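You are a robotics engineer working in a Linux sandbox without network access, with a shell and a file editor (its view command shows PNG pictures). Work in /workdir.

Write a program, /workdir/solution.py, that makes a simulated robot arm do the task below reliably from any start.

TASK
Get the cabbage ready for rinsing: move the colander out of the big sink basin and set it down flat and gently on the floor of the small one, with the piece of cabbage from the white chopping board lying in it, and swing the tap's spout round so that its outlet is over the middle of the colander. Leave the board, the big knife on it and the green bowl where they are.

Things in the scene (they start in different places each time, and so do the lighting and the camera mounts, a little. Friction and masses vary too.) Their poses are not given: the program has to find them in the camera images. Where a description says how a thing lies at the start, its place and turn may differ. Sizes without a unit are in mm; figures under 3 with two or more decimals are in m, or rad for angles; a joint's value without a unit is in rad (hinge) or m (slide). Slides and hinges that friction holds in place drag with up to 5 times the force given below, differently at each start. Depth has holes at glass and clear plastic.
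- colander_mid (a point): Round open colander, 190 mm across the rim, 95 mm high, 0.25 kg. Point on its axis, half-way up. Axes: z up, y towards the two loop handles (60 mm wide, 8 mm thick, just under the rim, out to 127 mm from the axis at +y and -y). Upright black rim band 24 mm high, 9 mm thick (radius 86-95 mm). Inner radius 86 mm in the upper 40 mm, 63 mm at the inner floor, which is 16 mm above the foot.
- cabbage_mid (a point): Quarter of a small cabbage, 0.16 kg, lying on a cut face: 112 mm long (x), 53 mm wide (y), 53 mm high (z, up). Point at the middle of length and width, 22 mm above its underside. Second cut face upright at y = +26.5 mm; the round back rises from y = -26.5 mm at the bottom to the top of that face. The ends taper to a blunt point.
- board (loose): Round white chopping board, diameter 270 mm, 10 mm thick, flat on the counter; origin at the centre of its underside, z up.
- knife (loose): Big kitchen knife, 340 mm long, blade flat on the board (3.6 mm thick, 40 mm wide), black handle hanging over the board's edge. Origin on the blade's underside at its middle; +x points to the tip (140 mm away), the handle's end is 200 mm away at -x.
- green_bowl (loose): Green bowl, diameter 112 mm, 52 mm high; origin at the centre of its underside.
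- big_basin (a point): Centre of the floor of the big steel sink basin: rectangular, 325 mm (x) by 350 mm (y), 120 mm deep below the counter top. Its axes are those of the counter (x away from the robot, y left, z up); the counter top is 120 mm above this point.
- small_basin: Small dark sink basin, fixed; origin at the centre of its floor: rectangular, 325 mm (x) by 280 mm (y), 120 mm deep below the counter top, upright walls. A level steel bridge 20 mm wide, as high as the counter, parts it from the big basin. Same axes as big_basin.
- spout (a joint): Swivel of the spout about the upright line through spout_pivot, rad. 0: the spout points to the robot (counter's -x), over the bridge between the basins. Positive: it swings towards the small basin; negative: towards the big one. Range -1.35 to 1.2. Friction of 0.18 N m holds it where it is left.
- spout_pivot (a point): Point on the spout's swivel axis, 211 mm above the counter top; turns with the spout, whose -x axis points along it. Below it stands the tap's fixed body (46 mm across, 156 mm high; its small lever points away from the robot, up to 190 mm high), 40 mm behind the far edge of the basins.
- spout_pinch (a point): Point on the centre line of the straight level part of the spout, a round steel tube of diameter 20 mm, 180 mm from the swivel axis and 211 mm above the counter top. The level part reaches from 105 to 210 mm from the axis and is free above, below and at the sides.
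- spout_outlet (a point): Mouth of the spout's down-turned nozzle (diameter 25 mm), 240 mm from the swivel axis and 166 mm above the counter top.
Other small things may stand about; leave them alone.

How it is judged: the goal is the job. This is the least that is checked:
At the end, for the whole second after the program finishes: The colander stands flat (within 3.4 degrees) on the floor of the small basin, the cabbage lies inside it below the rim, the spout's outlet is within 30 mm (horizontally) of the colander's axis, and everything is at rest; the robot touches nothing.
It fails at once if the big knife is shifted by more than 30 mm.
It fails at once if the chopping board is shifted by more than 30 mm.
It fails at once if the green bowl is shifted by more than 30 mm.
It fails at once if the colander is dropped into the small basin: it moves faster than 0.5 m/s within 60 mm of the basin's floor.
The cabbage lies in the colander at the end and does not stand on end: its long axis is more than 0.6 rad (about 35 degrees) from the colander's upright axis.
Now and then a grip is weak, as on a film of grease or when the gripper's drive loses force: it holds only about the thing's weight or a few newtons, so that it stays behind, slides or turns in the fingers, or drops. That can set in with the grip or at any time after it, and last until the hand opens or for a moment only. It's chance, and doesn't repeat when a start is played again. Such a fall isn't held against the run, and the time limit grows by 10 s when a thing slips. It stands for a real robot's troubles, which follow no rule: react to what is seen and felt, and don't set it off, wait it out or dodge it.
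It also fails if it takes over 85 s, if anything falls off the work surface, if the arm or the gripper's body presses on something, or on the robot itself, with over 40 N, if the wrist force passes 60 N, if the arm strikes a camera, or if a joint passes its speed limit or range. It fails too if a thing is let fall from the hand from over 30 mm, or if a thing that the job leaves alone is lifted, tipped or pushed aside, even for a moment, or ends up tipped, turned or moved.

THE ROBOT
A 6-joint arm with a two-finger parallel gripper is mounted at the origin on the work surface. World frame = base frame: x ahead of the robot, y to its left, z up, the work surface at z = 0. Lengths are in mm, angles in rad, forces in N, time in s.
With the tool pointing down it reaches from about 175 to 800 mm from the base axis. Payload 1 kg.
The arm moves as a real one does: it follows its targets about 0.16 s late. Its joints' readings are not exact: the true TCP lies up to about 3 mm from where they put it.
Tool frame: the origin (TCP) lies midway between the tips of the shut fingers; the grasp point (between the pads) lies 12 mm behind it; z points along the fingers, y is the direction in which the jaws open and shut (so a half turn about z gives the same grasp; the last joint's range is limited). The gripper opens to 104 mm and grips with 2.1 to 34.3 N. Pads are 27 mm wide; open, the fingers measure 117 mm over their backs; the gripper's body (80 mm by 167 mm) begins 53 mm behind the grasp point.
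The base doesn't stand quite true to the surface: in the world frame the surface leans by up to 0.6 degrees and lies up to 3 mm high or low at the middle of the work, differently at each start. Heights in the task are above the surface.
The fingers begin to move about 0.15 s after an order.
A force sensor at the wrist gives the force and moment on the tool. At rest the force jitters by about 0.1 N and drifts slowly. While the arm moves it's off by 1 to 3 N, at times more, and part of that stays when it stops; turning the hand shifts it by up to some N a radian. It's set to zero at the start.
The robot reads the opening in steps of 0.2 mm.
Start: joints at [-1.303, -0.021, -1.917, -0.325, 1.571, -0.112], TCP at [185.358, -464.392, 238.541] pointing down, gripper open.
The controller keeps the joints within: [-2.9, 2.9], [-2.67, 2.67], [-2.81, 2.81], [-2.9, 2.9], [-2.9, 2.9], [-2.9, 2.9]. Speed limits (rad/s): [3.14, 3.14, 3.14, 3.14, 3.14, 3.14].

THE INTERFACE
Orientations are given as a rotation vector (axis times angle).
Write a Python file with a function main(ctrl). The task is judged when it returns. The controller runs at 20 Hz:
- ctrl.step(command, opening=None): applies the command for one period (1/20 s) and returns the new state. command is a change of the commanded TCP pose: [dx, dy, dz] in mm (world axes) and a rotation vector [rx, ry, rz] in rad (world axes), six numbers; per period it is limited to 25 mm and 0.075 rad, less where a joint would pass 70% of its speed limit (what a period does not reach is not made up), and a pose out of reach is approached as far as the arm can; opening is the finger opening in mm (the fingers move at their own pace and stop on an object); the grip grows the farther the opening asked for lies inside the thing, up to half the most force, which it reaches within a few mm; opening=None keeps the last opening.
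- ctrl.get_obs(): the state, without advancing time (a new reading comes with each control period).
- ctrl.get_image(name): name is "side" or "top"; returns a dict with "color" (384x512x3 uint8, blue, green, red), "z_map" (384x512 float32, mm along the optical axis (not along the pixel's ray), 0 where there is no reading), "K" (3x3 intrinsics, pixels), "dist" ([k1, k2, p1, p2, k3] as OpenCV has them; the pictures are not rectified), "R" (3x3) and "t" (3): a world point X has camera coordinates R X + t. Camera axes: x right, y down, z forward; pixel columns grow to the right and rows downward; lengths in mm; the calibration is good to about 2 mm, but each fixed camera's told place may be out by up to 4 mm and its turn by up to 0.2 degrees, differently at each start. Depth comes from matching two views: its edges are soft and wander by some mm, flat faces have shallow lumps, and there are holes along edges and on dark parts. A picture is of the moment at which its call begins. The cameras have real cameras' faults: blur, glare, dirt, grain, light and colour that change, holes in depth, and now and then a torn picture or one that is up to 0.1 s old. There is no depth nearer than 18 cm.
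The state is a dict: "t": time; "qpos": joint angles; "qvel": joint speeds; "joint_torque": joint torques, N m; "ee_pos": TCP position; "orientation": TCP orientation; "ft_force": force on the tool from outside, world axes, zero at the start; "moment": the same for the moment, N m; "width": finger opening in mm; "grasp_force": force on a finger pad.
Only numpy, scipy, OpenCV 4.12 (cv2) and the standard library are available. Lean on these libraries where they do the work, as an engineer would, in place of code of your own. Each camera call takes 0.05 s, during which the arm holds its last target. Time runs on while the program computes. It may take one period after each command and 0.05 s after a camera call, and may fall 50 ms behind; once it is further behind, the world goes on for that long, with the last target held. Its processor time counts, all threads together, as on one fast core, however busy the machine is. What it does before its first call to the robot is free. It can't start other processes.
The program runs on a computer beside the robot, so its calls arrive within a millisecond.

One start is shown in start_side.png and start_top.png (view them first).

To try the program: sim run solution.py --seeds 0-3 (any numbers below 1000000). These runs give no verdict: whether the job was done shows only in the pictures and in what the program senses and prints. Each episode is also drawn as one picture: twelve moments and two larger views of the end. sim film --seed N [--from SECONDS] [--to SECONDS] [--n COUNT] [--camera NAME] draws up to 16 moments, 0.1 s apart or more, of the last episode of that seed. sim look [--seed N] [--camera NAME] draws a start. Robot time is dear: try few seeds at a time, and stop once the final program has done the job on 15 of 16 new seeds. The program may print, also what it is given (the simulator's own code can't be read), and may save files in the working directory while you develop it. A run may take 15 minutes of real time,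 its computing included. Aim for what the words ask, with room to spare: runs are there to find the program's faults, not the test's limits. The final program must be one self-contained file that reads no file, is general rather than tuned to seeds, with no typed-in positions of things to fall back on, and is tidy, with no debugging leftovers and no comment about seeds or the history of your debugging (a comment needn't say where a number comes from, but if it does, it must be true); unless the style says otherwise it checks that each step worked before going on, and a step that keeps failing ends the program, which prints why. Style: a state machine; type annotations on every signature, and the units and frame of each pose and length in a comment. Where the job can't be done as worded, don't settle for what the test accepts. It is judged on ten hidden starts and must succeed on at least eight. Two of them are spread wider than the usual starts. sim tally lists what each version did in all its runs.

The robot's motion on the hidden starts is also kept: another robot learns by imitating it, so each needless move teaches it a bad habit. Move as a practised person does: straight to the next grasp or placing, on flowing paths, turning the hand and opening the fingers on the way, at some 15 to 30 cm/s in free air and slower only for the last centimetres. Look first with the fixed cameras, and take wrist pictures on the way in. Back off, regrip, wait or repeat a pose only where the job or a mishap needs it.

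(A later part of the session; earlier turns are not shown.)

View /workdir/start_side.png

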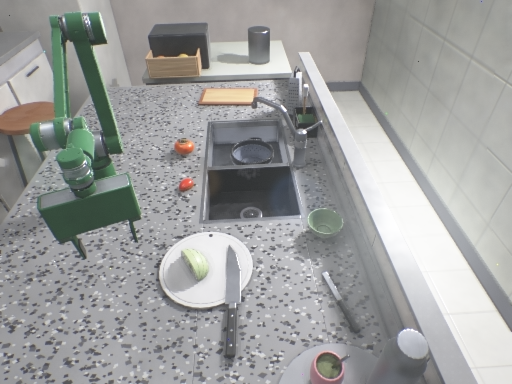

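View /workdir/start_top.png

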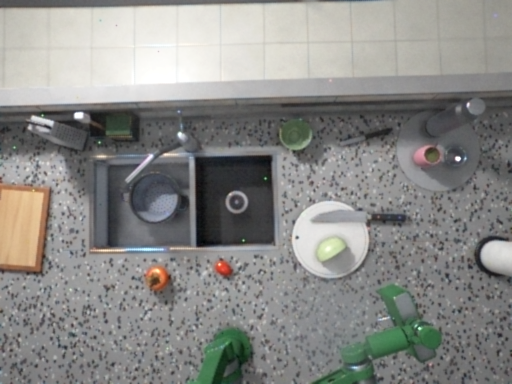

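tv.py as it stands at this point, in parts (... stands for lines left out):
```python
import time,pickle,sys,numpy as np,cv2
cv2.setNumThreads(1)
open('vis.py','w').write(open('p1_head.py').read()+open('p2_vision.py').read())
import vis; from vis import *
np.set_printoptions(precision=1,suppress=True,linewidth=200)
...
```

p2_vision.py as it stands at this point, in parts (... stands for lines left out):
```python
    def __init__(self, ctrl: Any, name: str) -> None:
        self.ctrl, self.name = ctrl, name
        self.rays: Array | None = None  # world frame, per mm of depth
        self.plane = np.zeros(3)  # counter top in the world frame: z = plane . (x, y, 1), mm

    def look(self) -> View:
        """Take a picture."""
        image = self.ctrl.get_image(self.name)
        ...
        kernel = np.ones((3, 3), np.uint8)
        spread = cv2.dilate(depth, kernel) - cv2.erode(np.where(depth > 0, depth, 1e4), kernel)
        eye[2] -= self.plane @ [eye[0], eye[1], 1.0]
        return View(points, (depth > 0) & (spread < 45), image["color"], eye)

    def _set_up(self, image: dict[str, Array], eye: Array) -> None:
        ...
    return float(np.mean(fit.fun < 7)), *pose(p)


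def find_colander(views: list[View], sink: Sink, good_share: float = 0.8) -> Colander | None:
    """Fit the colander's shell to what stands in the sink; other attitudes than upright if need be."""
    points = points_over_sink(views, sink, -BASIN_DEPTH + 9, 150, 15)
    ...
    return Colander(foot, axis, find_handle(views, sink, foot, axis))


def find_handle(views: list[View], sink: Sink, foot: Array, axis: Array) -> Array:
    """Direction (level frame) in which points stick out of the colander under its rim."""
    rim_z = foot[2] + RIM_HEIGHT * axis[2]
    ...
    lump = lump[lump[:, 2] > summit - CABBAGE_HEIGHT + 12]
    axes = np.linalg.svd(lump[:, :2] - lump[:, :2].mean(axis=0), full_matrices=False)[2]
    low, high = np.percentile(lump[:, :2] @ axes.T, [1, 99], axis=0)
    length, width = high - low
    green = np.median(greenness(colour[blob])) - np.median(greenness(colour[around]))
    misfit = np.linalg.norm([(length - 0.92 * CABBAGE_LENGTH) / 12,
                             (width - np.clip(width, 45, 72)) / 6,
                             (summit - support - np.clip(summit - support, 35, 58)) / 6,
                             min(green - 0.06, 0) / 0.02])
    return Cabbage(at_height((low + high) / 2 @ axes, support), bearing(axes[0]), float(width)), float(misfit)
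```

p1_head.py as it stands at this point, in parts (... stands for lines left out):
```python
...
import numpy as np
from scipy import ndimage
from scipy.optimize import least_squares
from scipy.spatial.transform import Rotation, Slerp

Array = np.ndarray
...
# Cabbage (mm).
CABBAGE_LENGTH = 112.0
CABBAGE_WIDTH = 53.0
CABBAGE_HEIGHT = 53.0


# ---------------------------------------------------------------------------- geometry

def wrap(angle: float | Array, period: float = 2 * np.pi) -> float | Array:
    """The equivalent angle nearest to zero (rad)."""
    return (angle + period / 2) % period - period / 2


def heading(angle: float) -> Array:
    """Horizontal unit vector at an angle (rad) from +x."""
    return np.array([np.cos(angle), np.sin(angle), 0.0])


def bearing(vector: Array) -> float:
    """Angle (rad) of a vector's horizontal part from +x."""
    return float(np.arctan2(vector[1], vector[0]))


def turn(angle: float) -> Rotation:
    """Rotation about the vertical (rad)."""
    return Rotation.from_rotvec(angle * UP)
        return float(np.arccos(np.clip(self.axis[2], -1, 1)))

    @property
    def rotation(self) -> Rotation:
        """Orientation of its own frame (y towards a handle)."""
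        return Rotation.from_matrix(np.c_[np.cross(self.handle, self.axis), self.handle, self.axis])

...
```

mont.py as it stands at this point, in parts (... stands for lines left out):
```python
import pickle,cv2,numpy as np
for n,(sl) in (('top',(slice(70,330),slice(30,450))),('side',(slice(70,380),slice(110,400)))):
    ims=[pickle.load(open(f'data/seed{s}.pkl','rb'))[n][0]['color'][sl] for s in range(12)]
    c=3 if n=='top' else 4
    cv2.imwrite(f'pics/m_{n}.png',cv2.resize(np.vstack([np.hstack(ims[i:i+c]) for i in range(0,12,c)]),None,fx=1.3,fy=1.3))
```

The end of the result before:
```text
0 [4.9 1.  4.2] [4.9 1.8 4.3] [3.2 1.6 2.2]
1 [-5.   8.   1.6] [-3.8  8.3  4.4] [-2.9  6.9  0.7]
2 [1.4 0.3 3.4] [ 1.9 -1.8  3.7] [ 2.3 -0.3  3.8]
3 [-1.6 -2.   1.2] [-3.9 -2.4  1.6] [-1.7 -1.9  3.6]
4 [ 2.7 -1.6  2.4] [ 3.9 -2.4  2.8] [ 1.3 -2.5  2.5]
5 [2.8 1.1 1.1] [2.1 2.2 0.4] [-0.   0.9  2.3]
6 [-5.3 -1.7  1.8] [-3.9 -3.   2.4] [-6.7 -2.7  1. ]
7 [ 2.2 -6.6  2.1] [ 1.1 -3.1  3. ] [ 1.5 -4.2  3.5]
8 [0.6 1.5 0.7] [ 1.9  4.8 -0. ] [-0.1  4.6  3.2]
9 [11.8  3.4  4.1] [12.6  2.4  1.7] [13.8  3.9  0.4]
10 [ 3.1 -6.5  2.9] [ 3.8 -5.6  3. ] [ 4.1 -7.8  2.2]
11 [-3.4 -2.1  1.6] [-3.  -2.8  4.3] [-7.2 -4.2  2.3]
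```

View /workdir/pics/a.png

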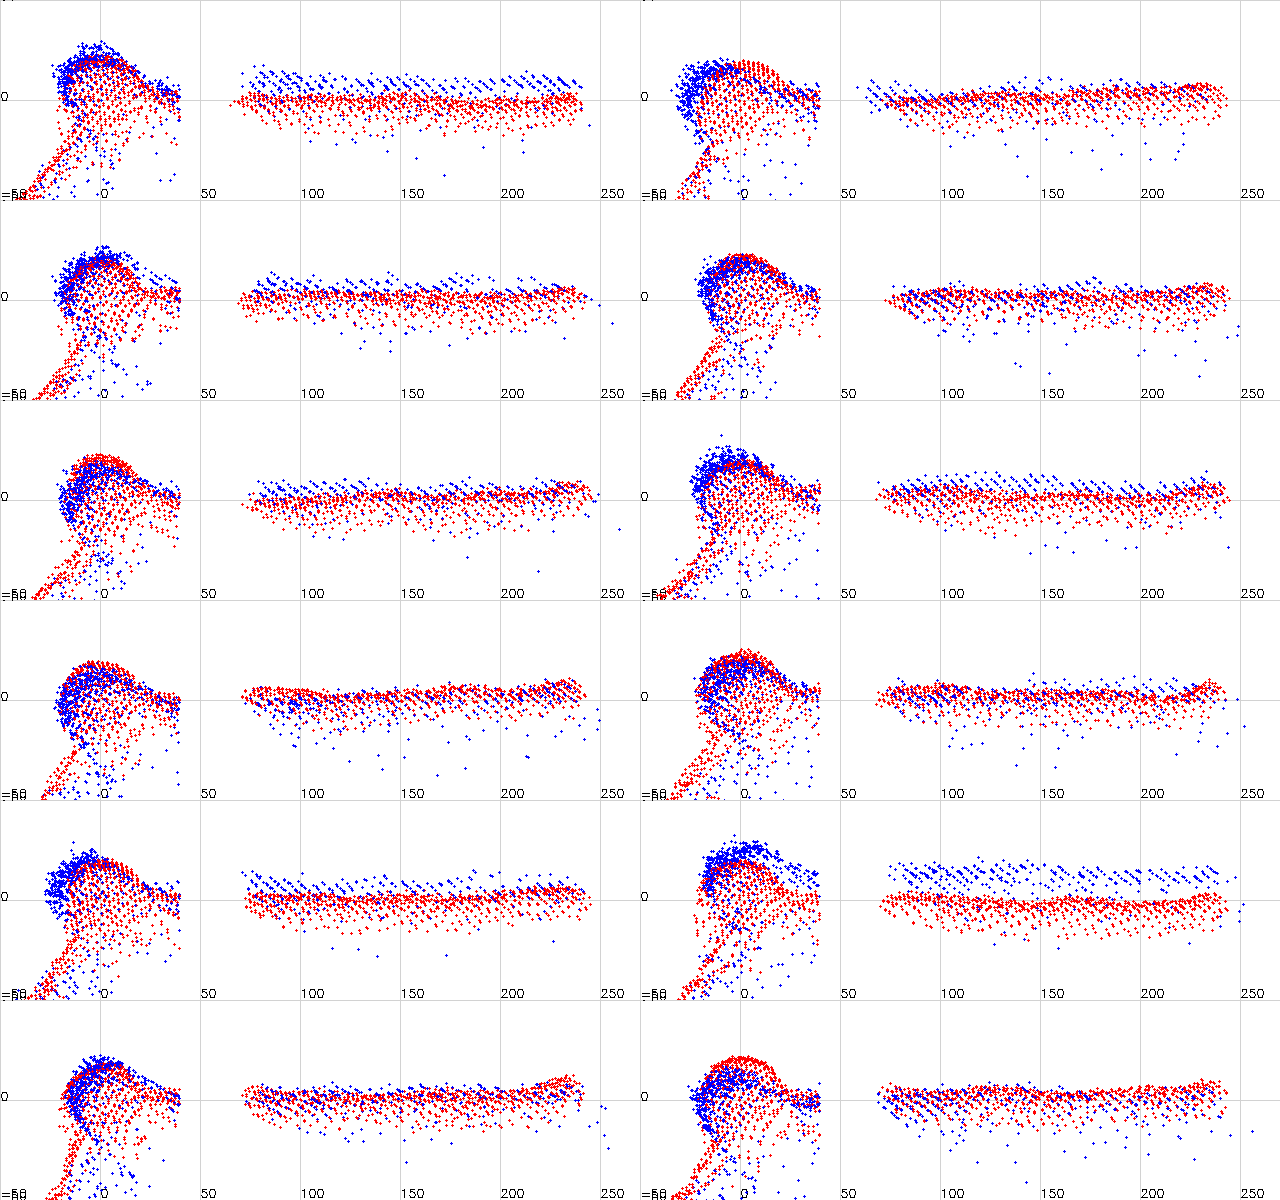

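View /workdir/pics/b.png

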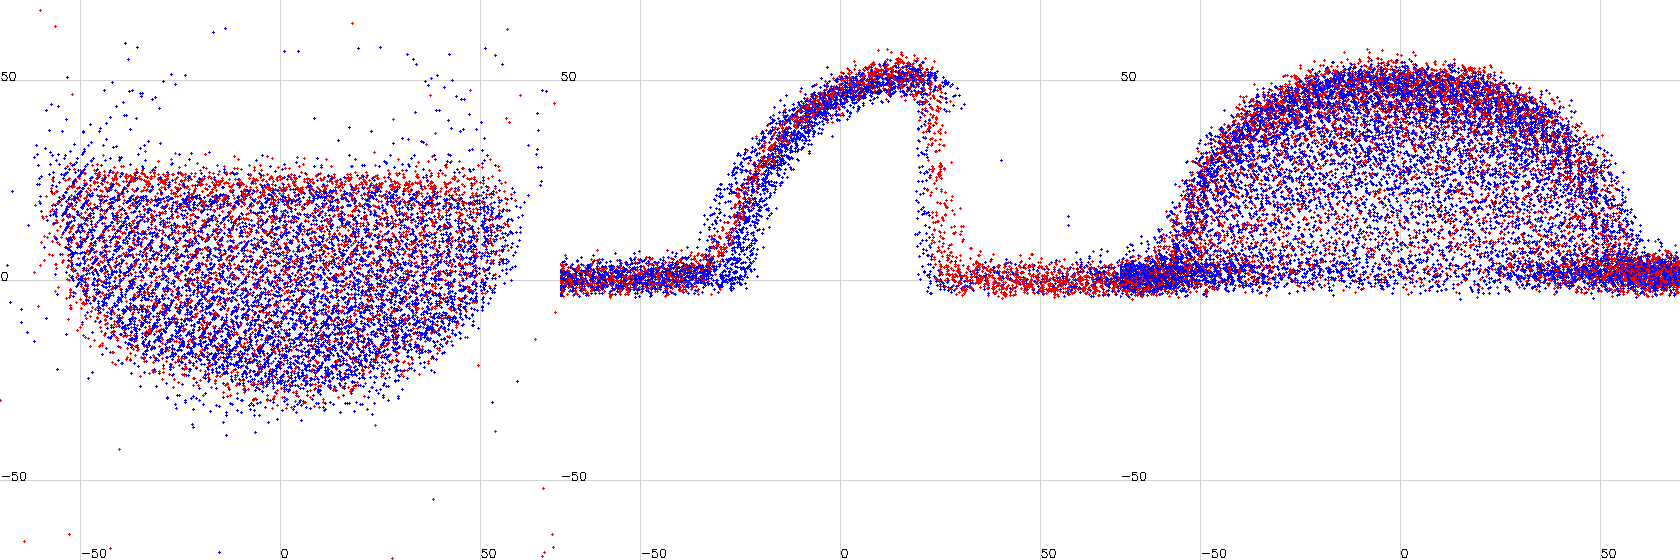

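```bash
cd /workdir; python3 - <<'E'
s=open('p2_vision.py').read()
s=s.replace('''z = plane . (x, y, 1), mm
''','''z = plane . (x, y, 1), mm
        self.shift = np.zeros(3, np.float32)  # horizontal correction of its told place, mm
''')
s=s.replace('''        return View(points, (depth > 0) & (spread < 45), image["color"], eye)''','''        return View(points + self.shift, (depth > 0) & (spread < 45), image["color"], eye + self.shift)''')
a=s.index('def find_colander'); b=s.index('def find_handle')
s=s[:a]+'''def loose_points(views: list[View], sink: Sink) -> Array | None:
    """A sample of the points (mm, level frame) on what stands in the sink."""
    points = points_over_sink(views, sink, -BASIN_DEPTH + 9, 150, 15)
    points = points[sink.clearance(points) > 10]
    if len(points) < 200:
        return None
    points = points[np.linalg.norm(points - np.median(points, axis=0), axis=1) < 170]
    return thin(points, 350) if len(points) >= 200 else None


def camera_mismatch(top: View, side: View, sink: Sink) -> Array:
    """How far (mm, horizontally) the top camera sees the colander from where the side one does."""
    middles = []
    for view in (top, side):
        sample = loose_points([view], sink)
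        if sample is None:
            return np.zeros(3)
        _, foot, axis = fit_shell(sample, np.percentile(sample, [5, 95], axis=0).mean(axis=0), UP)
        middles.append(foot + 0.6 * RIM_HEIGHT * axis)
    mismatch = at_height(middles[0] - middles[1], 0)
    return mismatch if np.linalg.norm(mismatch) < 22 else np.zeros(3)


def find_colander(views: list[View], sink: Sink) -> Colander | None:
    """Fit the colander's shell to what is in the sink: standing if it can, else at any attitude."""
    sample = loose_points(views, sink)
    if sample is None:
        return None
    middle = np.percentile(sample, [5, 95], axis=0).mean(axis=0)
    share, foot, axis = fit_shell(sample, middle, UP)
    if share > 0.5 and axis[2] > np.cos(0.09) and abs(foot[2] + BASIN_DEPTH) < 7:
        foot, axis = at_height(foot + 0.6 * RIM_HEIGHT * axis, -BASIN_DEPTH), UP
    else:
        leaning = [np.sin(tilt) * heading(a) + np.cos(tilt) * UP
                   for tilt in (0.8, 1.7) for a in np.arange(6) * np.pi / 3]
        fits = [fit_shell(sample, middle, guess) for guess in [*leaning, -UP]]
        share, foot, axis = max([(share, foot, axis), *fits], key=lambda fit: fit[0])
    return Colander(foot, axis, find_handle(views, sink, foot, axis)) if share > 0.5 else None


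'''+s[b:]
s=s.replace('''    length, width = high - low
''','''    length, width = high - low
    centre = at_height((low + high) / 2 @ axes, support)
    middle = points[np.linalg.norm(points[..., :2] - centre[:2], axis=-1) < 12]
    hollow = summit - np.median(middle[:, 2]) if len(middle) else CABBAGE_HEIGHT
''')
s=s.replace('''                             min(green - 0.06, 0) / 0.02])
    return Cabbage(at_height((low + high) / 2 @ axes, support), bearing''','''                             max(hollow - 14, 0) / 3,
                             min(green - 0.06, 0) / 0.02])
    return Cabbage(centre, bearing''')
s+='''
def cabbage_top_in(views: list[View], sink: Sink, colander: Colander) -> float | None:
    """Height (mm above its foot) to which the standing colander is filled; None if it is empty."""
    points = points_over_sink(views, sink, colander.foot[2] + INNER_FLOOR + 14, 40, 0)
    points = points[np.linalg.norm(points[:, :2] - colander.foot[:2], axis=1) < RIM_RADIUS - 10]
    points = points[shell_distance(points, colander.foot, colander.axis) > 14]
    return float(np.percentile(points[:, 2], 97) - colander.foot[2]) if len(points) > 120 else None


def find_clutter(top: View, sink: Sink) -> Array:
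    """Points (mm, level frame) on whatever stands on the counter within reach."""
    points = top.points[::2, ::2][top.solid[::2, ::2]].astype(float)
    radii = np.hypot(points[:, 0], points[:, 1])
    points = points[(points[:, 2] > 7) & (points[:, 2] < 170) & (radii > 200) & (radii < 900)]
    return points[opening_distance(sink.local(points)) > 5]

'''
open('p2_vision.py','w').write(s)
s=open('p1_head.py').read()
s=s.replace('''    @property
    def rotation(self)''','''    @property
    def standing(self) -> bool:
        """Whether it stands flat on a basin's floor."""
        return self.tilt < 0.01 and abs(self.foot[2] + BASIN_DEPTH) < 1

    @property
    def rotation(self)''')
s=s.replace('''CABBAGE_HEIGHT = 53.0
''','''CABBAGE_HEIGHT = 53.0

# Hand (mm, tool frame). Boxes are (low corner, high corner): the body and the wrist above it.
BODY_SETBACK = 65.0  # from the finger tips to the body
HAND_BOXES = np.array([[[-26, -84, -169], [26, 84, -BODY_SETBACK]],
                       [[-56, -84, -105], [26, 84, -BODY_SETBACK]],
                       [[-40, -40, -255], [40, 40, -169]]])
FINGER_THICKNESS = 7.0
FINGER_HALF_WIDTH = 14.0

# Motion.
PERIOD = 0.05  # s
FREE_SPEED = 290.0  # mm/s
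CARRY_SPEED = 220.0  # mm/s
NEAR_SPEED = 110.0  # mm/s, for the last centimetres
TOUCH_SPEED = 40.0  # mm/s
ACCELERATION = 800.0  # mm/s^2
POSE_WEIGHTS = np.array([1, 1, 1, 210, 210, 210.0])  # mm of path per mm and per rad
TOUCH_FORCE = 6.0  # N
BUMP_FORCE = 18.0  # N
''')
s=s.replace("import Rotation, Slerp","import Rotation")
open('p1_head.py','w').write(s)
E
cat > p3_motion.py <<'E'

# ---------------------------------------------------------------------------- motion
# A hand pose is six numbers, level frame: the TCP's x, y, z (mm), the yaw of the tool's x axis
# (rad, not wrapped) and the x, y of a rotation vector (rad) that leans the downward hand.

def hand_pose(position: Array, yaw: float, lean: Array | None = None) -> Array:
    """Hand pose from its parts."""
    return np.r_[position, yaw, np.zeros(2) if lean is None else lean[:2]]


def raised(pose: Array, z: float) -> Array:
    """The hand pose at another height (mm)."""
    return np.r_[pose[:2], z, pose[3:]]


def hand_rotation(poses: Array) -> Rotation:
    """Tool orientation of one hand pose or of several."""
    lean = Rotation.from_rotvec(np.concatenate([poses[..., 4:], 0 * poses[..., :1]], axis=-1))
    return lean * Rotation.from_rotvec(poses[..., 3:4] * UP) * Rotation.from_rotvec([np.pi, 0, 0])


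def wrist_allows(pose: Array) -> bool:
    """Whether the last joint, at zero with the tool's x pointing outwards, is well within its range."""
    return abs(pose[3] - bearing(pose)) < 2.5


def equivalent_yaws(yaw: float, near: float) -> list[float]:
    """The yaws (rad) that give the same grasp, nearest first."""
    return sorted((near + wrap(yaw - near, np.pi) + k * np.pi for k in (-1, 0, 1)),
                  key=lambda option: abs(option - near))


@dataclass
class Waypoint:
    """A hand pose to pass, and how to get there from the one before."""
    pose: Array
    speed: float = FREE_SPEED  # mm/s
    blend: float = 0.0  # the corner is rounded from this far away, mm
    opening: float | None = None  # of the fingers on the way, mm; None keeps it


def trace(start: Array, waypoints: list[Waypoint], spacing: float) -> tuple[Array, Array]:
    """Poses about `spacing` mm apart on the rounded path, and the waypoint each one heads for."""
    corners = np.array([start] + [w.pose for w in waypoints])
    legs = np.diff(corners, axis=0)
    lengths = np.maximum(np.linalg.norm(legs * POSE_WEIGHTS, axis=1), 1e-6)
    blends = np.array([0.0] + [w.blend for w in waypoints[:-1]] + [0.0])
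    scale = np.minimum(lengths / np.maximum(blends[:-1] + blends[1:], 1e-6), 1) / lengths
    poses, targets = [start[None]], [0]

    def add(a: Array, b: Array, c: Array, first: int, second: int) -> None:
        length = np.linalg.norm((b - a) * POSE_WEIGHTS) + np.linalg.norm((c - b) * POSE_WEIGHTS)
        if length > 0.01:
            u = np.linspace(0, 1, int(length / spacing) + 3)[1:, None]
            poses.append((1 - u)**2 * a + 2 * u * (1 - u) * b + u**2 * c)
            targets.extend(np.where(u[:, 0] <= 0.5, first, second))

    for i, leg in enumerate(legs):
        begin, end = corners[i] + leg * blends[i] * scale[i], corners[i + 1] - leg * blends[i + 1] * scale[i]
        add(begin, (begin + end) / 2, end, i, i)
        if i + 1 < len(legs):
            add(end, corners[i + 1], corners[i + 1] + legs[i + 1] * blends[i + 1] * scale[i + 1], i, i + 1)
    return np.vstack(poses), np.array(targets)


def schedule(start: Array, waypoints: list[Waypoint]) -> tuple[Array, Array]:
    """The path sampled once a period, from rest to rest, within the speed and acceleration limits."""
    poses, targets = trace(start, waypoints, 2.0)
    if len(poses) < 3:
        return poses, targets
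    steps = np.diff(poses, axis=0) * POSE_WEIGHTS
    lengths = np.maximum(np.linalg.norm(steps, axis=1), 1e-6)
    curvature = np.linalg.norm(np.diff(steps / lengths[:, None], axis=0), axis=1) / lengths[1:]
    speeds = np.array([waypoints[i].speed for i in targets])
    speeds[1:-1] = np.minimum(speeds[1:-1], np.sqrt(1.5 * ACCELERATION / np.maximum(curvature, 1e-9)))
    speeds[[0, -1]] = 0
    reach = 2 * ACCELERATION * np.r_[0, np.cumsum(lengths)]
    speeding_up = np.minimum.accumulate(speeds**2 - reach) + reach
    slowing_down = np.minimum.accumulate((speeds**2 + reach)[::-1])[::-1] - reach
    speeds = np.sqrt(np.maximum(np.minimum(speeding_up, slowing_down), 0))
    times = np.r_[0, np.cumsum(2 * lengths / (speeds[:-1] + speeds[1:]))]
    ticks = np.linspace(0, times[-1], int(np.ceil(times[-1] / PERIOD)) + 1)[1:]
    return (np.column_stack([np.interp(ticks, times, column) for column in poses.T]),
            targets[np.minimum(np.searchsorted(times, ticks), len(targets) - 1)])


def hand_distance(poses: Array, opening: float, points: Array) -> Array:
    """For each point (mm, level frame), its least distance from the hand at any of the poses."""
    local = (points - poses[:, None, :3]) @ hand_rotation(poses).as_matrix()
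    distances = [box_distance(local, low, high) for low, high in HAND_BOXES]
    local[..., 1] = np.abs(local[..., 1])
    distances.append(box_distance(local, np.array([-FINGER_HALF_WIDTH, opening / 2, -BODY_SETBACK]),
                                  np.array([FINGER_HALF_WIDTH, opening / 2 + FINGER_THICKNESS, 0])))
    return np.min(distances, axis=(0, 1))


def hand_outline(opening: float) -> Array:
    """Points (mm, tool frame) on the finger tips and the edges of the body."""
    tip = opening / 2 + FINGER_THICKNESS
    tips = [[x, y, z] for x in (-FINGER_HALF_WIDTH, FINGER_HALF_WIDTH) for y in (-tip, tip) for z in (0, -30)]
    body = [[x, y, low[2] if far else high[2]] for low, high in HAND_BOXES for far in (False, True)
            for x in (low[0], high[0]) for y in (low[1], 0, high[1])]
    return np.array(tips + body, float)


def carried(poses: Array, points: Array) -> Array:
    """Tool-frame points (mm) in the level frame, at each of the hand poses."""
    return points @ hand_rotation(poses).as_matrix().transpose(0, 2, 1) + poses[:, None, :3]


class Stop(Enum):
    """Why a move ended."""
    ARRIVED = auto()
    TOUCHED = auto()  # met something on the last, slow leg
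    BUMPED = auto()  # met something anywhere else
    SLIPPED = auto()


class Arm:
    """Streams hand poses to the controller and watches the wrist force and the grip."""

    def __init__(self, ctrl: Any) -> None:
        self.ctrl = ctrl
        self.state: dict[str, Any] = ctrl.get_obs()
        self.plane = np.zeros(3)  # counter top in the world frame: z = plane . (x, y, 1), mm
        self.sent_position = np.array(self.state["ee_pos"], float)  # world frame, mm
        self.sent_rotation = Rotation.from_rotvec(self.state["orientation"])
        self.yaw = bearing(self.sent_rotation.apply([1.0, 0, 0]))  # of the last pose sent, rad

    @property
    def pose(self) -> Array:
        """The hand pose last sent."""
        return self._as_pose(self.sent_position, self.sent_rotation)

    @property
    def actual_pose(self) -> Array:
        """The hand pose that the joints report."""
        return self._as_pose(self.state["ee_pos"], Rotation.from_rotvec(self.state["orientation"]))

    def _as_pose(self, position: Array, rotation: Rotation) -> Array:
        lean = Rotation.align_vectors(rotation.apply(-UP), UP)[0]
        yaw = self.yaw + wrap(bearing((lean.inv() * rotation).apply([1.0, 0, 0])) - self.yaw)
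        return hand_pose(position - self.plane @ [*position[:2], 1] * UP, yaw, lean.as_rotvec())

    def send(self, pose: Array, opening: float | None = None) -> None:
        """One control period towards a hand pose, in a step that the controller does not cut."""
        shift = pose[:3] + self.plane @ [*pose[:2], 1] * UP - self.sent_position
        twist = (hand_rotation(pose) * self.sent_rotation.inv()).as_rotvec()
        share = 1 / max(1, np.linalg.norm(shift) / 20, np.linalg.norm(twist) / 0.072)
        self.state = self.ctrl.step(np.r_[shift, twist] * share, opening)
        self.sent_position = self.sent_position + shift * share
        self.sent_rotation = Rotation.from_rotvec(twist * share) * self.sent_rotation
        self.yaw = pose[3]

    def hold(self, opening: float | None = None) -> None:
        """One control period at the same target."""
        self.state = self.ctrl.step(np.zeros(6), opening)

    def move(self, waypoints: list[Waypoint], feel: bool = False,
             slipped: Callable[[], bool] | None = None) -> Stop:
        """Follow a path. With `feel`, the last leg ends at a light touch from below."""
        poses, targets = schedule(self.pose, waypoints)
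        forces = [np.array(self.state["ft_force"])]
        unloaded = None  # upward force before a touch, N
        for tick in range(len(poses) + 10):
            index = min(tick, len(poses) - 1)
            self.send(poses[index], waypoints[targets[index]].opening)
            forces.append(np.array(self.state["ft_force"]))
            if slipped is not None and slipped():
                return Stop.SLIPPED
            if feel and targets[index] == len(waypoints) - 1:
                unloaded = np.median(forces[-8:], axis=0)[2] if unloaded is None else unloaded
                if forces[-1][2] - unloaded > TOUCH_FORCE:
                    return self._halt(Stop.TOUCHED)
            if np.linalg.norm(forces[-1]) > max(BUMP_FORCE, np.linalg.norm(forces[0]) + TOUCH_FORCE):
                return self._halt(Stop.BUMPED)
            if tick >= len(poses) - 1 and np.linalg.norm(self.state["ee_pos"] - self.sent_position) < 2.5:
                break
        return Stop.ARRIVED

    def _halt(self, reason: Stop) -> Stop:
        """Take the target back to where the hand is."""
        here = self.actual_pose
        for _ in range(3):
            self.send(here)
        return reason

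    def set_fingers(self, opening: float, meanwhile: Callable[[], None] | None = None) -> float:
        """Move the fingers until they arrive or stop on something; gives their opening (mm)."""
        began = self.state["t"]
        self.hold(opening)
        if meanwhile is not None:
            meanwhile()
            self.hold()
        while self.state["t"] - began < 2.0:
            before = self.state["width"]
            self.hold()
            stopped = self.state["t"] - began > 0.32 and abs(self.state["width"] - before) < 0.3
            if stopped or before < opening < self.state["width"] + 6:
                break
        return float(self.state["width"])

    def grip_watch(self, tolerance: float) -> Callable[[], bool]:
        """A test of whether the opening has changed by over `tolerance` mm from what it is now."""
        width = self.state["width"]
        return lambda: abs(self.state["width"] - width) > tolerance

E
cat > p4_plan.py <<'E'

# ---------------------------------------------------------------------------- planning

RIM_OPENING = 60.0  # mm
RIM_GRIP_DEPTH = 25.0  # finger tips below the top of the rim, mm
CARRY_HEIGHT = 28.0  # of the colander's foot above the counter, mm
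HANDLE_SLANT = np.radians(50)  # from the counter's y axis: leaves most room in the small basin
CABBAGE_GRIP_HEIGHT = 12.0  # finger tips above the cabbage's underside, mm
SPOUT_OPENING = 56.0  # mm
SPOUT_GRIP = 18.5  # opening asked for, mm: a light pinch in which the tube can slide
SAFE_GAP, LEAST_GAP = 12.0, 5.0  # wanted and least clearance, mm

# Points on the outside of the colander (mm, its own frame).
COLANDER_OUTLINE = np.array(
    [radius * heading(a) + z * UP for radius, z in ((68, 0), (90, 55), (95, 72), (95, 95))
     for a in np.arange(16) * np.pi / 8]
    + [[x, y, 84] for x in (-24, 24) for y in (-HANDLE_REACH, HANDLE_REACH)])


@dataclass
class Scene:
    """What the cameras last showed (mm and rad, level frame)."""
    sink: Sink
    spout: float  # swivel angle
    colander: Colander
    clutter: Array  # points on the things on the counter

    def gap(self, poses: Array, opening: float) -> float:
        """Least distance (mm) of the hand at these poses from the sink, the tap and the clutter."""
        low = poses[poses[:, 2] < 130]
        gaps = [hand_distance(poses, opening, self.sink.spout_points(self.spout)).min() - 13,
                self.sink.clearance(carried(poses, hand_outline(opening))).min()]
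        if len(low):
            near = self.clutter[(np.abs(self.clutter[:, :2] - low[:, None, :2]).max(axis=2) < 110).any(axis=0)]
            near = near[near[:, 2] > low[:, 2].min() - SAFE_GAP]
            if len(near):
                gaps.append(hand_distance(low, opening, thin(near, 150)).min())
        return float(min(gaps))

    def height_over(self, a: Array, b: Array, half_width: float) -> float:
        """Height (mm) of the tallest thing on the counter near the line between two places."""
        line = np.linspace(a[:2], b[:2], 25)
        near = (np.linalg.norm(self.clutter[:, None, :2] - line, axis=2) < half_width).any(axis=1)
        return float(self.clutter[near, 2].max(initial=0.0))


@dataclass
class ColanderPlan:
    """How to take the colander by its rim and set it in the small basin."""
    approach: list[Waypoint]
    carry: list[Waypoint]
    gap: float  # least clearance on the way, mm


def rim_grasp(colander: Colander, angle: float, near_yaw: float) -> list[Array]:
    """Hand poses that pinch the rim at an angle (rad) round the colander's own frame."""
    outward = colander.rotation.apply(heading(angle))
    lean = Rotation.align_vectors(colander.axis, UP)[0]
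    position = colander.foot + RIM_RADIUS * outward + (RIM_HEIGHT - RIM_GRIP_DEPTH) * colander.axis
    yaws = equivalent_yaws(bearing(lean.inv().apply(outward)) + np.pi / 2, near_yaw)
    return [hand_pose(position, yaw, lean.as_rotvec()) for yaw in yaws[:2]]


def rim_approach(start: Array, colander: Colander, grasp: Array, slant: float) -> list[Waypoint]:
    """Path to a rim grasp; a slant (mm) brings the hand in from outside, under the spout."""
    outward = (grasp[:3] - colander.foot - (RIM_HEIGHT - RIM_GRIP_DEPTH) * colander.axis) / RIM_RADIUS
    back = np.r_[colander.axis + slant / 70 * outward, 0, 0, 0]
    hover = grasp + 115 * back
    path = [Waypoint(hover, blend=70, opening=RIM_OPENING + slant / 4),
            Waypoint(grasp + 35 * back, blend=10), Waypoint(grasp, NEAR_SPEED)]
    if start[2] < hover[2] and flat_distance(start, hover) > 60:
        path.insert(0, Waypoint(raised(start, max(hover[2], 80)), blend=40))
    return path


def rim_carry(scene: Scene, grasp: Array, twist: float, pull: float) -> list[Waypoint]:
    """Path that sets the colander on the rinse spot, turned by `twist` (rad).

    It is drawn `pull` mm towards the robot as it leaves the floor, out from under the spout.
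    """
    colander, sink = scene.colander, scene.sink
    offset = Rotation.from_rotvec([*grasp[4:], 0]).inv().apply(grasp[:3] - colander.foot)

    def holding(foot: Array, z: float, turned: float) -> Array:
        return hand_pose(at_height(foot, z) + turn(turned).apply(offset), grasp[3] + turned)

    spot = sink.rinse_spot()
    drawn = colander.foot + RIM_HEIGHT / 2 * colander.axis - pull * heading(sink.yaw)
    same_basin = colander.standing and sink.local(colander.foot)[1] < 0
    height = -BASIN_DEPTH + 25 if same_basin else CARRY_HEIGHT
    path = [Waypoint(holding(drawn, height, 0), CARRY_SPEED, 60),
            Waypoint(holding(spot, height, twist), CARRY_SPEED, 60),
            Waypoint(holding(spot, -BASIN_DEPTH + 18, twist), CARRY_SPEED),
            Waypoint(holding(spot, -BASIN_DEPTH - 1, twist), TOUCH_SPEED)]
    if pull > 0 and not same_basin:
        path.insert(0, Waypoint(holding(drawn, colander.foot[2] + 35, 0), CARRY_SPEED, 25))
    return path


def load_gap(scene: Scene, poses: Array) -> float:
    """Least distance (mm) of the colander, held from the first pose on, from the sink's walls."""
    outline = scene.colander.foot + scene.colander.rotation.apply(COLANDER_OUTLINE)
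    points = carried(poses, hand_rotation(poses[0]).inv().apply(outline - poses[0, :3]))
    to_wall = -opening_distance(scene.sink.local(points))
    gaps = np.where(to_wall > 0, np.hypot(to_wall, np.maximum(points[..., 2], 0)), points[..., 2]).min(axis=1)
    # Where it starts close to a wall, it is enough that it gets no closer.
    return float(gaps.min() + max(SAFE_GAP + 2 - gaps[0], 0))


def plan_colander(scene: Scene, start: Array) -> ColanderPlan | None:
    """The plainest way to move the colander that leaves a safe gap, or else the roomiest one."""
    colander, sink = scene.colander, scene.sink
    handle_yaw = bearing(Rotation.align_vectors(UP, colander.axis)[0].apply(colander.handle))
    twists = [wrap(sink.yaw + np.pi / 2 + side * HANDLE_SLANT - handle_yaw, np.pi) for side in (-1, 1)]
    options = []
    for angle in np.radians([a + half for a in range(-45, 46, 15) for half in (0, 180)]):
        for grasp in rim_grasp(colander, angle, start[3]):
            outward = bearing(grasp[:3] - colander.foot)
            for twist in twists:
                off_near_side = [abs(wrap(outward + t - sink.yaw - np.pi)) for t in (0, twist)]
                options.append((sum(off_near_side) + abs(twist) + 0.3 * abs(grasp[3] - start[3]), grasp, twist))
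    options.sort(key=lambda option: option[0])

    def roomiest(paths: list[list[Waypoint]], gap_of: Callable[[list[Waypoint]], float]) -> tuple[float, list[Waypoint]]:
        tried = []
        for path in paths:
            tried.append((gap_of(path), path))
            if tried[-1][0] >= SAFE_GAP:
                break
        return max(tried, key=lambda item: item[0])

    def approach_gap(path: list[Waypoint]) -> float:
        return scene.gap(trace(start, path, 25)[0], path[-3].opening)

    best = None
    for _, grasp, twist in options[:16 if colander.standing else None]:
        def carry_gap(path: list[Waypoint]) -> float:
            poses = trace(grasp, path, 25)[0]
            return min(scene.gap(poses, RIM_THICKNESS), load_gap(scene, poses))

        if not (wrist_allows(grasp) and wrist_allows(rim_carry(scene, grasp, twist, 0)[-1].pose)):
            continue
        if scene.gap(grasp[None], RIM_OPENING) < LEAST_GAP:
            continue
        gap, approach = roomiest([rim_approach(start, colander, grasp, s) for s in (0, 20, 40)], approach_gap)
        if gap < (LEAST_GAP if best is None else best.gap):
            continue
        second_gap, carry = roomiest([rim_carry(scene, grasp, twist, p) for p in (0, 25, 50, 75)], carry_gap)
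        gap = min(gap, second_gap)
        if gap >= (LEAST_GAP if best is None else best.gap + 1):
            best = ColanderPlan(approach, carry, gap)
        if gap >= SAFE_GAP:
            break
    return best

E
cat > p5_job.py <<'E'

# ---------------------------------------------------------------------------- the job

MAX_ENTRIES = 5  # how often one step may be tried
OUTLET_TOLERANCE = 20.0  # from the colander's axis, mm
SPOUT_ASIDE = -1.25  # swivel angle that frees both basins, rad


class Step(Enum):
    """States of the job."""
    SURVEY = auto()
    SPOUT_ASIDE = auto()
    GRASP_COLANDER = auto()
    PLACE_COLANDER = auto()
    GRASP_CABBAGE = auto()
    PLACE_CABBAGE = auto()
    AIM_SPOUT = auto()
    RECOVER = auto()
    DONE = auto()


class GiveUp(Exception):
    """The job cannot be finished; the message says why."""


class Job:
    """The state machine. Each step checks its own result and names the next step."""

    def __init__(self, ctrl: Any) -> None:
        self.arm = Arm(ctrl)
        self.cameras = [Camera(ctrl, "top"), Camera(ctrl, "side")]
        self.sink: Sink | None = None
        self.scene: Scene | None = None
        self.cabbage: Cabbage | None = None
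        self.filled_to: float | None = None  # top of the cabbage above the colander's foot, mm
        self.plan: ColanderPlan | None = None
        self.trouble = "none"

    def run(self) -> None:
        """Run the steps until the job is done or one of them keeps failing."""
        handlers = {Step.SURVEY: self.survey, Step.SPOUT_ASIDE: self.spout_aside,
                    Step.GRASP_COLANDER: self.grasp_colander, Step.PLACE_COLANDER: self.place_colander,
                    Step.GRASP_CABBAGE: self.grasp_cabbage, Step.PLACE_CABBAGE: self.place_cabbage,
                    Step.AIM_SPOUT: self.aim_spout, Step.RECOVER: self.recover}
        entries: Counter[Step] = Counter()
        step = Step.SURVEY
        while step is not Step.DONE:
            entries[step] += 1
            if entries[step] > MAX_ENTRIES and step not in (Step.SURVEY, Step.RECOVER):
                raise GiveUp(f"{step.name} keeps failing (last trouble: {self.trouble})")
            self.say(step.name)
            step = handlers[step]()
        self.say("done")

    def say(self, text: str) -> None:
        """Print a line of the log."""
        print(f"{self.arm.state['t']:5.1f} s  {text}")

    def mishap(self, text: str) -> Step:
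        """Note what went wrong; recovery comes next."""
        self.trouble = text
        self.say(text)
        return Step.RECOVER

    # ---- looking

    def pictures(self) -> list[View]:
        """Top and side views, with the hand blanked out."""
        views = [camera.look() for camera in self.cameras]
        pose = self.arm.actual_pose
        for view in views:
            near = ((np.abs(view.points[..., 0] - pose[0]) < 130) & (np.abs(view.points[..., 1] - pose[1]) < 130)
                    & (view.points[..., 2] > pose[2] - 10))
            near[near] = hand_distance(pose[None], self.arm.state["width"], view.points[near]) < 12
            view.points[near], view.solid[near] = np.nan, False
        return views

    def locate_sink(self, views: list[View]) -> None:
        """Find the sink, and bring the two cameras and the arm into one level frame."""
        sink = find_sink(views[0])
        if sink is None:
            return
        mismatch = camera_mismatch(*views, sink)
        for camera, view, share in zip(self.cameras, views, (-0.4, 0.6)):
            camera.shift = (share * mismatch).astype(np.float32)
            view.points += camera.shift
        self.sink = Sink(sink.origin + self.cameras[0].shift, sink.yaw)
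        # The counter's height is about as uncertain in the pictures as it is without them.
        self.arm.plane = np.mean([camera.plane for camera in self.cameras], axis=0)
        self.arm.plane[2] -= 0.4 * (self.arm.plane @ [*sink.rinse_spot()[:2], 1])

    def check_colander(self, views: list[View]) -> bool:
        """Update the colander's pose and filling; False if it is not seen."""
        colander = find_colander(views, self.sink)
        if colander is not None:
            self.scene.colander = colander
            self.filled_to = cabbage_top_in(views, self.sink, colander) if colander.standing else None
        return colander is not None

    def colander_placed(self) -> bool:
        """Whether it stands in the small basin where the outlet can get over it."""
        foot = self.sink.local(self.scene.colander.foot)
        return (self.scene.colander.standing and foot[1] < 0
                and abs(flat_distance(foot, PIVOT) - OUTLET_RADIUS) < OUTLET_TOLERANCE - 3)

    def cabbage_placed(self) -> bool:
        """Whether it lies in the colander below the rim, which it cannot do on end."""
        return self.filled_to is not None and self.filled_to < RIM_HEIGHT - 2

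    def outlet_error(self) -> float:
        """Horizontal distance (mm) of the outlet from the colander's axis."""
        return flat_distance(self.sink.spout_point(self.scene.spout, OUTLET_RADIUS, 0), self.scene.colander.foot)

    def survey(self) -> Step:
        """Look at everything and pick the first part of the job that is not done."""
        for _ in range(MAX_ENTRIES):
            missing = self.read_scene()
            if missing is None:
                break
        else:
            raise GiveUp(f"cannot find the {missing} (last trouble: {self.trouble})")
        if not self.colander_placed():
            self.plan = plan_colander(self.scene, self.arm.pose)
            if self.plan is not None:
                return Step.GRASP_COLANDER
            if self.scene.spout < SPOUT_ASIDE + 0.1:
                raise GiveUp("there is no safe way to take the colander as it lies")
            return Step.SPOUT_ASIDE
        if not self.cabbage_placed():
            return Step.GRASP_CABBAGE if self.scene.spout < 0 else Step.SPOUT_ASIDE
        return Step.AIM_SPOUT if self.outlet_error() > OUTLET_TOLERANCE else Step.DONE

    def read_scene(self) -> str | None:
        """Take pictures and find everything in them; gives the name of what is missing."""
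        views = self.pictures()
        if self.sink is None:
            self.locate_sink(views)
        if self.sink is None:
            return "sink"
        spout = find_spout(views, self.sink)
        if spout is None:
            return "spout"
        colander = find_colander(views, self.sink)
        if colander is None:
            return "colander"
        self.scene = Scene(self.sink, spout, colander, find_clutter(views[0], self.sink))
        self.filled_to = cabbage_top_in(views, self.sink, colander) if colander.standing else None
        if not self.cabbage_placed():
            self.cabbage = find_cabbage(views[0], self.sink, colander)
            if self.cabbage is None:
                return "cabbage"
        return None

    # ---- the colander

    def grasp_colander(self) -> Step:
        """Pinch the rim."""
        if self.arm.move(self.plan.approach, feel=True) is not Stop.ARRIVED:
            return self.mishap("met something on the way to the rim")
        if abs(self.arm.set_fingers(0) - RIM_THICKNESS) > 5:
            return self.mishap("the rim is not between the fingers")
        return Step.PLACE_COLANDER

    def place_colander(self) -> Step:
        """Carry it over the bridge and let go once it stands on the small basin's floor."""
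        stop = self.arm.move(self.plan.carry, feel=True, slipped=self.arm.grip_watch(4))
        if stop in (Stop.SLIPPED, Stop.BUMPED):
            return self.mishap(f"the colander {stop.name.lower()}")
        self.arm.set_fingers(36)
        return Step.RECOVER if self.cabbage_placed() else Step.GRASP_CABBAGE

    # ---- the cabbage

    def grasp_cabbage(self) -> Step:
        """Take it across its width; the colander is checked while the fingers close."""
        cabbage, start = self.cabbage, self.arm.pose
        position = cabbage.centre + CABBAGE_GRIP_HEIGHT * UP
        spot = self.sink.rinse_spot()
        yaw = next(yaw for yaw in equivalent_yaws(cabbage.yaw, start[3])
                   if wrist_allows(hand_pose(position, yaw)) and wrist_allows(hand_pose(spot, yaw)))
        grasp = hand_pose(position, yaw)
        opening = min(cabbage.width + 34, 102)
        height = max(self.scene.height_over(start, position, 70), position[2] + CABBAGE_HEIGHT) + 35
        path = [Waypoint(raised(start, max(height, start[2])), blend=70),
                Waypoint(raised(grasp, height + 15), blend=45, opening=opening),
                Waypoint(raised(grasp, position[2] + 25)), Waypoint(grasp, NEAR_SPEED)]
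        if self.arm.move(path, feel=True) is not Stop.ARRIVED:
            return self.mishap("met something on the way to the cabbage")
        seen = []
        width = self.arm.set_fingers(20, lambda: seen.append(self.check_colander(self.pictures())))
        if not (seen[0] and self.colander_placed()):
            return self.mishap("the colander does not stand where it should")
        if width < 35:
            return self.mishap("the cabbage is not between the fingers")
        return Step.PLACE_CABBAGE

    def place_cabbage(self) -> Step:
        """Lower it into the colander as far as the gripper's body can go above the rim."""
        start, foot = self.arm.pose, self.scene.colander.foot
        release = hand_pose(foot + (RIM_HEIGHT + 6 - BODY_SETBACK) * UP, start[3])
        others = self.scene.clutter[np.linalg.norm(self.scene.clutter[:, :2] - start[:2], axis=1) > 70]
        height = Scene(self.sink, self.scene.spout, self.scene.colander, others).height_over(start, foot, 75)
        height = max(height, start[2]) + CABBAGE_GRIP_HEIGHT + 35
        path = [Waypoint(raised(start, height), CARRY_SPEED, 35), Waypoint(raised(release, height), CARRY_SPEED, 70),
                Waypoint(raised(release, release[2] + 15), CARRY_SPEED), Waypoint(release, TOUCH_SPEED)]
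        stop = self.arm.move(path, feel=True, slipped=self.arm.grip_watch(14))
        if stop in (Stop.SLIPPED, Stop.BUMPED):
            return self.mishap(f"the cabbage {stop.name.lower()}")
        self.arm.set_fingers(min(self.arm.state["width"] + 24, 100))
        return Step.AIM_SPOUT

    # ---- the spout

    def pinch_pose(self, angle: float, yaw_at_zero: float) -> Array:
        """Hand pose on the spout's level part at a swivel angle (rad)."""
        return hand_pose(self.sink.spout_point(angle, PINCH_RADIUS, SPOUT_HEIGHT - 12), yaw_at_zero + angle)

    def reach_spout(self, goal: float) -> bool:
        """Bring the open fingers down over the tube, turned so that they can follow it to `goal` (rad)."""
        start, angle = self.arm.pose, self.scene.spout
        yaw = next(yaw for yaw in equivalent_yaws(self.sink.yaw, start[3] - angle)
                   if wrist_allows(self.pinch_pose(angle, yaw)) and wrist_allows(self.pinch_pose(goal, yaw)))
        pinch = self.pinch_pose(angle, yaw)
        above = SPOUT_HEIGHT + 55
        path = [Waypoint(raised(pinch, above), blend=35, opening=SPOUT_OPENING),
                Waypoint(raised(pinch, pinch[2] + 20)), Waypoint(pinch, NEAR_SPEED)]
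        if start[2] < SPOUT_HEIGHT + 25:
            path.insert(0, Waypoint(raised(start, above), blend=170))
        return self.arm.move(path, feel=True) is Stop.ARRIVED

    def swing_spout(self, goal: float) -> Step:
        """Lead the pinched tube round to `goal` (rad), let go and lift the hand clear."""
        angle = self.scene.spout
        if abs(self.arm.state["width"] - 20) > 4:
            return self.mishap("the spout is not between the fingers")
        yaw = self.arm.pose[3] - angle
        arc = np.linspace(angle, goal, int(abs(goal - angle) / 0.1) + 2)[1:]
        if self.arm.move([Waypoint(self.pinch_pose(a, yaw), blend=20) for a in arc]) is not Stop.ARRIVED:
            return self.mishap("the spout is stuck")
        self.arm.set_fingers(40)
        self.arm.move([Waypoint(raised(self.arm.pose, SPOUT_HEIGHT + 50))])
        return Step.SURVEY

    def aim_spout(self) -> Step:
        """Swing the outlet over the colander; the cabbage is checked while the fingers close."""
        if not self.reach_spout(self.sink.spout_angle_to(self.scene.colander.foot)):
            return self.mishap("met something on the way to the spout")
        seen = []
        self.arm.set_fingers(SPOUT_GRIP, lambda: seen.append(self.check_colander(self.pictures())))
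        if not (seen[0] and self.colander_placed() and self.cabbage_placed()):
            return self.mishap("the cabbage does not lie in the colander as it should")
        return self.swing_spout(self.sink.spout_angle_to(self.scene.colander.foot))

    def spout_aside(self) -> Step:
        """Swing the spout out of the hand's way."""
        if not self.reach_spout(SPOUT_ASIDE):
            return self.mishap("met something on the way to the spout")
        self.arm.set_fingers(SPOUT_GRIP)
        return self.swing_spout(SPOUT_ASIDE)

    # ---- mishaps

    def recover(self) -> Step:
        """Let go and take the hand out of the cameras' way."""
        self.arm.set_fingers(min(self.arm.state["width"] + 25, 100))
        start = self.arm.pose
        height = max(start[2] + 50, 130)
        aside = hand_pose(at_height(290 * heading(bearing(start)), height), start[3])
        self.arm.move([Waypoint(raised(start, height), blend=40), Waypoint(aside)])
        return Step.SURVEY


def main(ctrl: Any) -> None:
    """Do the job, or print why it could not be done."""
    cv2.setNumThreads(1)
    try:
        Job(ctrl).run()
    except GiveUp as reason:
        print(f"Giving up: {reason}")
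E
cat > build.sh <<'E'
cat p1_head.py p2_vision.py p3_motion.py p4_plan.py p5_job.py > solution.py
E
cat > dbg_tail.py <<'E'

_main=main
def main(ctrl):
    import pickle,traceback
    log=[];ims=[];jobs=[]
    class W:
        def get_obs(s): return ctrl.get_obs()
        def step(s,c,o=None):
            r=ctrl.step(c,o); log.append((np.array(c),o,r)); return r
        def get_image(s,n):
            i=ctrl.get_image(n); ims.append((n,ctrl.get_obs(),i)); return i
    oi=Job.__init__
    def ni(s,c): oi(s,c); jobs.append(s)
    Job.__init__=ni
    oc=Job.colander_placed
    def nc(s):
        c=s.scene.colander
        print('      col',s.sink.local(c.foot).round(),'tilt %.2f'%c.tilt,'h %.0f'%np.degrees(wrap(bearing(c.handle)-s.sink.yaw-np.pi/2,np.pi)),'fill',s.filled_to and round(s.filled_to),'spout %.2f err %.0f'%(s.scene.spout,s.outlet_error()), s.plan and 'gap %.0f'%s.plan.gap)
        return oc(s)
    Job.colander_placed=nc
    try: _main(W())
    except Exception: traceback.print_exc(file=__import__('sys').stdout)
    k=int(abs(ims[0][2]['t'][0]*1000))
    pickle.dump((log,ims),open(f'logs/k{k}.pkl','wb')); print('KEY',k)
E
cat > run.sh <<'E'
sh build.sh; cat solution.py dbg_tail.py $2 > dbg.py; mkdir -p logs
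sim run dbg.py --seeds $1 > run.log 2>&1; cat run.log
python3 - <<'P'
import re,os
for b in open('run.log').read().split('\nseed ') :
    m=re.match(r'(?:seed )?(\d+):',b);k=re.search(r'KEY (\d+)',b)
    if m and k: os.replace(f'logs/k{k[1]}.pkl',f'logs/{m[1]}.pkl')
P
E
sh build.sh
cat > tp.py <<'E'
import time,pickle,numpy as np,cv2
cv2.setNumThreads(1)
import solution as S; from solution import *
np.set_printoptions(precision=1,suppress=True,linewidth=200)
class C:
    def __init__(s,d,k): s.d=d;s.k=k
    def get_image(s,n): return s.d[n][s.k]
    def get_obs(s): return s.d['obs']
ml=S.measure_lump;L=[]
def m2(*a):
    r=ml(*a); L.append(round(r[1],1)); return r
S.measure_lump=m2
for s in range(12):
  d=pickle.load(open(f'data/seed{s}.pkl','rb'))
  for k in (0,1,2):
    L.clear();j=Job(C(d,k));t=time.perf_counter();m=j.read_scene();t1=time.perf_counter();p=plan_colander(j.scene,j.arm.pose);t2=time.perf_counter()
    g=p and p.approach[-1].pose
    print(s,m,j.filled_to,j.cabbage.centre,sorted(L)[:3],'t %.2f %.2f'%(t1-t,t2-t1),p and ('gap %.0f'%p.gap,'ang %.0f'%np.degrees(bearing(g[:3]-j.scene.colander.foot)),'yaw %.2f %.2f'%(g[3],p.carry[-1].pose[3]),'slant',p.approach[0].opening*4-240,'pull',round(flat_distance(g,p.carry[0].pose))))
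E
OMP_NUM_THREADS=1 python3 tp.py
```

```text
0 None None [ 445.8 -401.4    9.9] [0.3, 2.9, 4.9] t 0.23 0.04 ('gap 14', 'ang 177', 'yaw -1.62 -1.00', 'slant', 20.0, 'pull', 25)
0 None None [ 445.5 -399.8    9.7] [0.4, 2.7, 5.0] t 0.24 0.04 ('gap 14', 'ang 177', 'yaw -1.62 -1.00', 'slant', 20.0, 'pull', 25)
0 None None [ 445.5 -400.4    9.3] [0.3, 2.9, 4.9] t 0.25 0.05 ('gap 14', 'ang 175', 'yaw -1.65 -1.00', 'slant', 20.0, 'pull', 25)
1 None None [ 432.2 -417.     8.8] [0.4, 2.9, 4.7] t 0.29 0.03 ('gap 15', 'ang -153', 'yaw -1.10 -1.88', 'slant', 0.0, 'pull', 0)
1 None None [ 434.7 -415.6    9.2] [0.4, 2.8, 4.9] t 0.30 0.03 ('gap 15', 'ang -151', 'yaw -1.07 -1.88', 'slant', 0.0, 'pull', 0)
1 None None [ 433.6 -414.9    8.8] [0.4, 3.0, 4.7] t 0.29 0.03 ('gap 15', 'ang -153', 'yaw -1.10 -1.88', 'slant', 0.0, 'pull', 0)
2 None None [ 492.9 -367.7    9.2] [0.7, 2.3, 5.0] t 0.28 0.03 ('gap 14', 'ang -160', 'yaw -1.23 -1.69', 'slant', 0.0, 'pull', 0)
2 None None [ 492.7 -368.2    9.3] [0.5, 2.1, 6.0] t 0.28 0.03 ('gap 14', 'ang -164', 'yaw -1.29 -1.69', 'slant', 0.0, 'pull', 0)
2 None None [ 491.6 -369.3    9. ] [0.5, 2.4, 5.8] t 0.28 0.03 ('gap 14', 'ang -162', 'yaw -1.26 -1.69', 'slant', 0.0, 'pull', 0)
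3 None None [ 428.5 -368.8    8.8] [0.0, 2.2, 5.2] t 0.29 0.03 ('gap 14', 'ang -155', 'yaw -1.14 -1.65', 'slant', 0.0, 'pull', 0)
3 None None [ 429.4 -368.7    8.9] [0.3, 2.4, 5.2] t 0.28 0.03 ('gap 14', 'ang -155', 'yaw -1.14 -1.65', 'slant', 0.0, 'pull', 0)
3 None None [ 428.2 -368.3    8.1] [0.2, 2.2, 5.3] t 0.28 0.18 ('gap 14', 'ang 177', 'yaw -1.63 -2.17', 'slant', 0.0, 'pull', 0)
4 None None [ 451.4 -515.7    8.7] [0.1, 1.8, 5.9] t 0.29 0.02 ('gap 15', 'ang -165', 'yaw -1.31 -1.96', 'slant', 0.0, 'pull', 0)
4 None None [ 449.5 -514.9    9.1] [0.1, 1.4, 5.9] t 0.28 0.02 ('gap 14', 'ang -153', 'yaw -1.11 -1.69', 'slant', 0.0, 'pull', 0)
4 None None [ 452.1 -516.7    8.9] [0.1, 1.4, 6.0] t 0.28 0.03 ('gap 14', 'ang -157', 'yaw -1.17 -1.69', 'slant', 0.0, 'pull', 0)
5 None None [ 532.1 -412.4    9.3] [0.2, 2.7, 4.0] t 0.27 0.03 ('gap 14', 'ang -162', 'yaw -1.26 -1.68', 'slant', 0.0, 'pull', 0)
5 None None [ 532.8 -414.9    9.7] [0.1, 2.5, 4.2] t 0.27 0.02 ('gap 14', 'ang -164', 'yaw -1.29 -1.68', 'slant', 0.0, 'pull', 0)
5 None None [ 533.9 -413.9    9.1] [0.3, 2.7, 4.0] t 0.28 0.03 ('gap 14', 'ang -162', 'yaw -1.26 -1.68', 'slant', 0.0, 'pull', 0)
6 None None [ 403.  -309.9    8. ] [0.4, 2.5, 5.7] t 0.28 0.04 ('gap 15', 'ang -160', 'yaw -1.22 -1.93', 'slant', 20.0, 'pull', 25)
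6 None None [ 403.2 -310.4    8.3] [0.4, 2.5, 5.7] t 0.28 0.04 ('gap 15', 'ang -162', 'yaw -1.25 -1.93', 'slant', 20.0, 'pull', 25)
6 None None [ 403.2 -309.5    8.4] [0.7, 2.7, 5.5] t 0.29 0.04 ('gap 13', 'ang -162', 'yaw -1.25 -1.93', 'slant', 20.0, 'pull', 25)
7 None None [ 536.5 -405.5    8.8] [0.4, 2.1, 5.5] t 0.28 0.03 ('gap 14', 'ang 167', 'yaw -1.79 -1.24', 'slant', 0.0, 'pull', 0)
7 None None [ 537.2 -406.2    9.1] [0.4, 1.2, 5.6] t 0.27 0.03 ('gap 14', 'ang 167', 'yaw -1.79 -1.24', 'slant', 0.0, 'pull', 0)
7 None None [ 536.9 -406.1    8.8] [0.4, 2.3, 5.5] t 0.27 0.03 ('gap 14', 'ang 167', 'yaw -1.79 -1.24', 'slant', 0.0, 'pull', 0)
8 None None [ 446.2 -307.3    8.8] [0.1, 1.9, 5.8] t 0.30 0.04 ('gap 12', 'ang -155', 'yaw -1.13 -1.90', 'slant', 0.0, 'pull', 25)
8 None None [ 446.3 -308.2    8.6] [0.1, 1.3, 5.7] t 0.29 0.05 ('gap 15', 'ang -156', 'yaw -1.16 -1.90', 'slant', 20.0, 'pull', 25)
8 None None [ 445.6 -308.9    8.5] [0.1, 2.2, 5.8] t 0.29 0.05 ('gap 15', 'ang -156', 'yaw -1.16 -1.90', 'slant', 20.0, 'pull', 25)
9 None None [ 379.2 -401.6    9.5] [0.6, 2.3, 2.4] t 0.27 0.03 ('gap 14', 'ang 176', 'yaw -1.64 -1.20', 'slant', 0.0, 'pull', 0)
9 None None [ 378.1 -401.9    9.7] [0.2, 2.2, 4.2] t 0.28 0.03 ('gap 14', 'ang 172', 'yaw -1.70 -1.20', 'slant', 0.0, 'pull', 0)
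9 None None [ 378.1 -402.5    9.4] [0.4, 2.1, 3.9] t 0.27 0.03 ('gap 14', 'ang 176', 'yaw -1.64 -1.20', 'slant', 0.0, 'pull', 0)
10 None None [ 456.8 -434.5    9.3] [0.2, 1.9, 5.3] t 0.28 0.03 ('gap 14', 'ang 169', 'yaw -1.76 -1.25', 'slant', 0.0, 'pull', 0)
10 None None [ 455.9 -434.9    8.2] [0.0, 2.0, 5.2] t 0.28 0.03 ('gap 14', 'ang 169', 'yaw -1.76 -1.25', 'slant', 0.0, 'pull', 0)
10 None None [ 454.  -434.1    9.2] [0.3, 2.1, 4.8] t 0.28 0.03 ('gap 14', 'ang 169', 'yaw -1.76 -1.25', 'slant', 0.0, 'pull', 0)
11 None None [ 504.8 -459.9    9. ] [0.4, 3.1, 4.0] t 0.28 0.03 ('gap 14', 'ang -160', 'yaw -1.23 -1.69', 'slant', 0.0, 'pull', 0)
11 None None [ 505.1 -458.7    9.4] [0.4, 3.1, 4.9] t 0.28 0.03 ('gap 14', 'ang -159', 'yaw -1.20 -1.69', 'slant', 0.0, 'pull', 0)
11 None None [ 505.6 -460.9    8.9] [0.4, 3.2, 4.7] t 0.27 0.03 ('gap 14', 'ang -160', 'yaw -1.23 -1.69', 'slant', 0.0, 'pull', 0)
```

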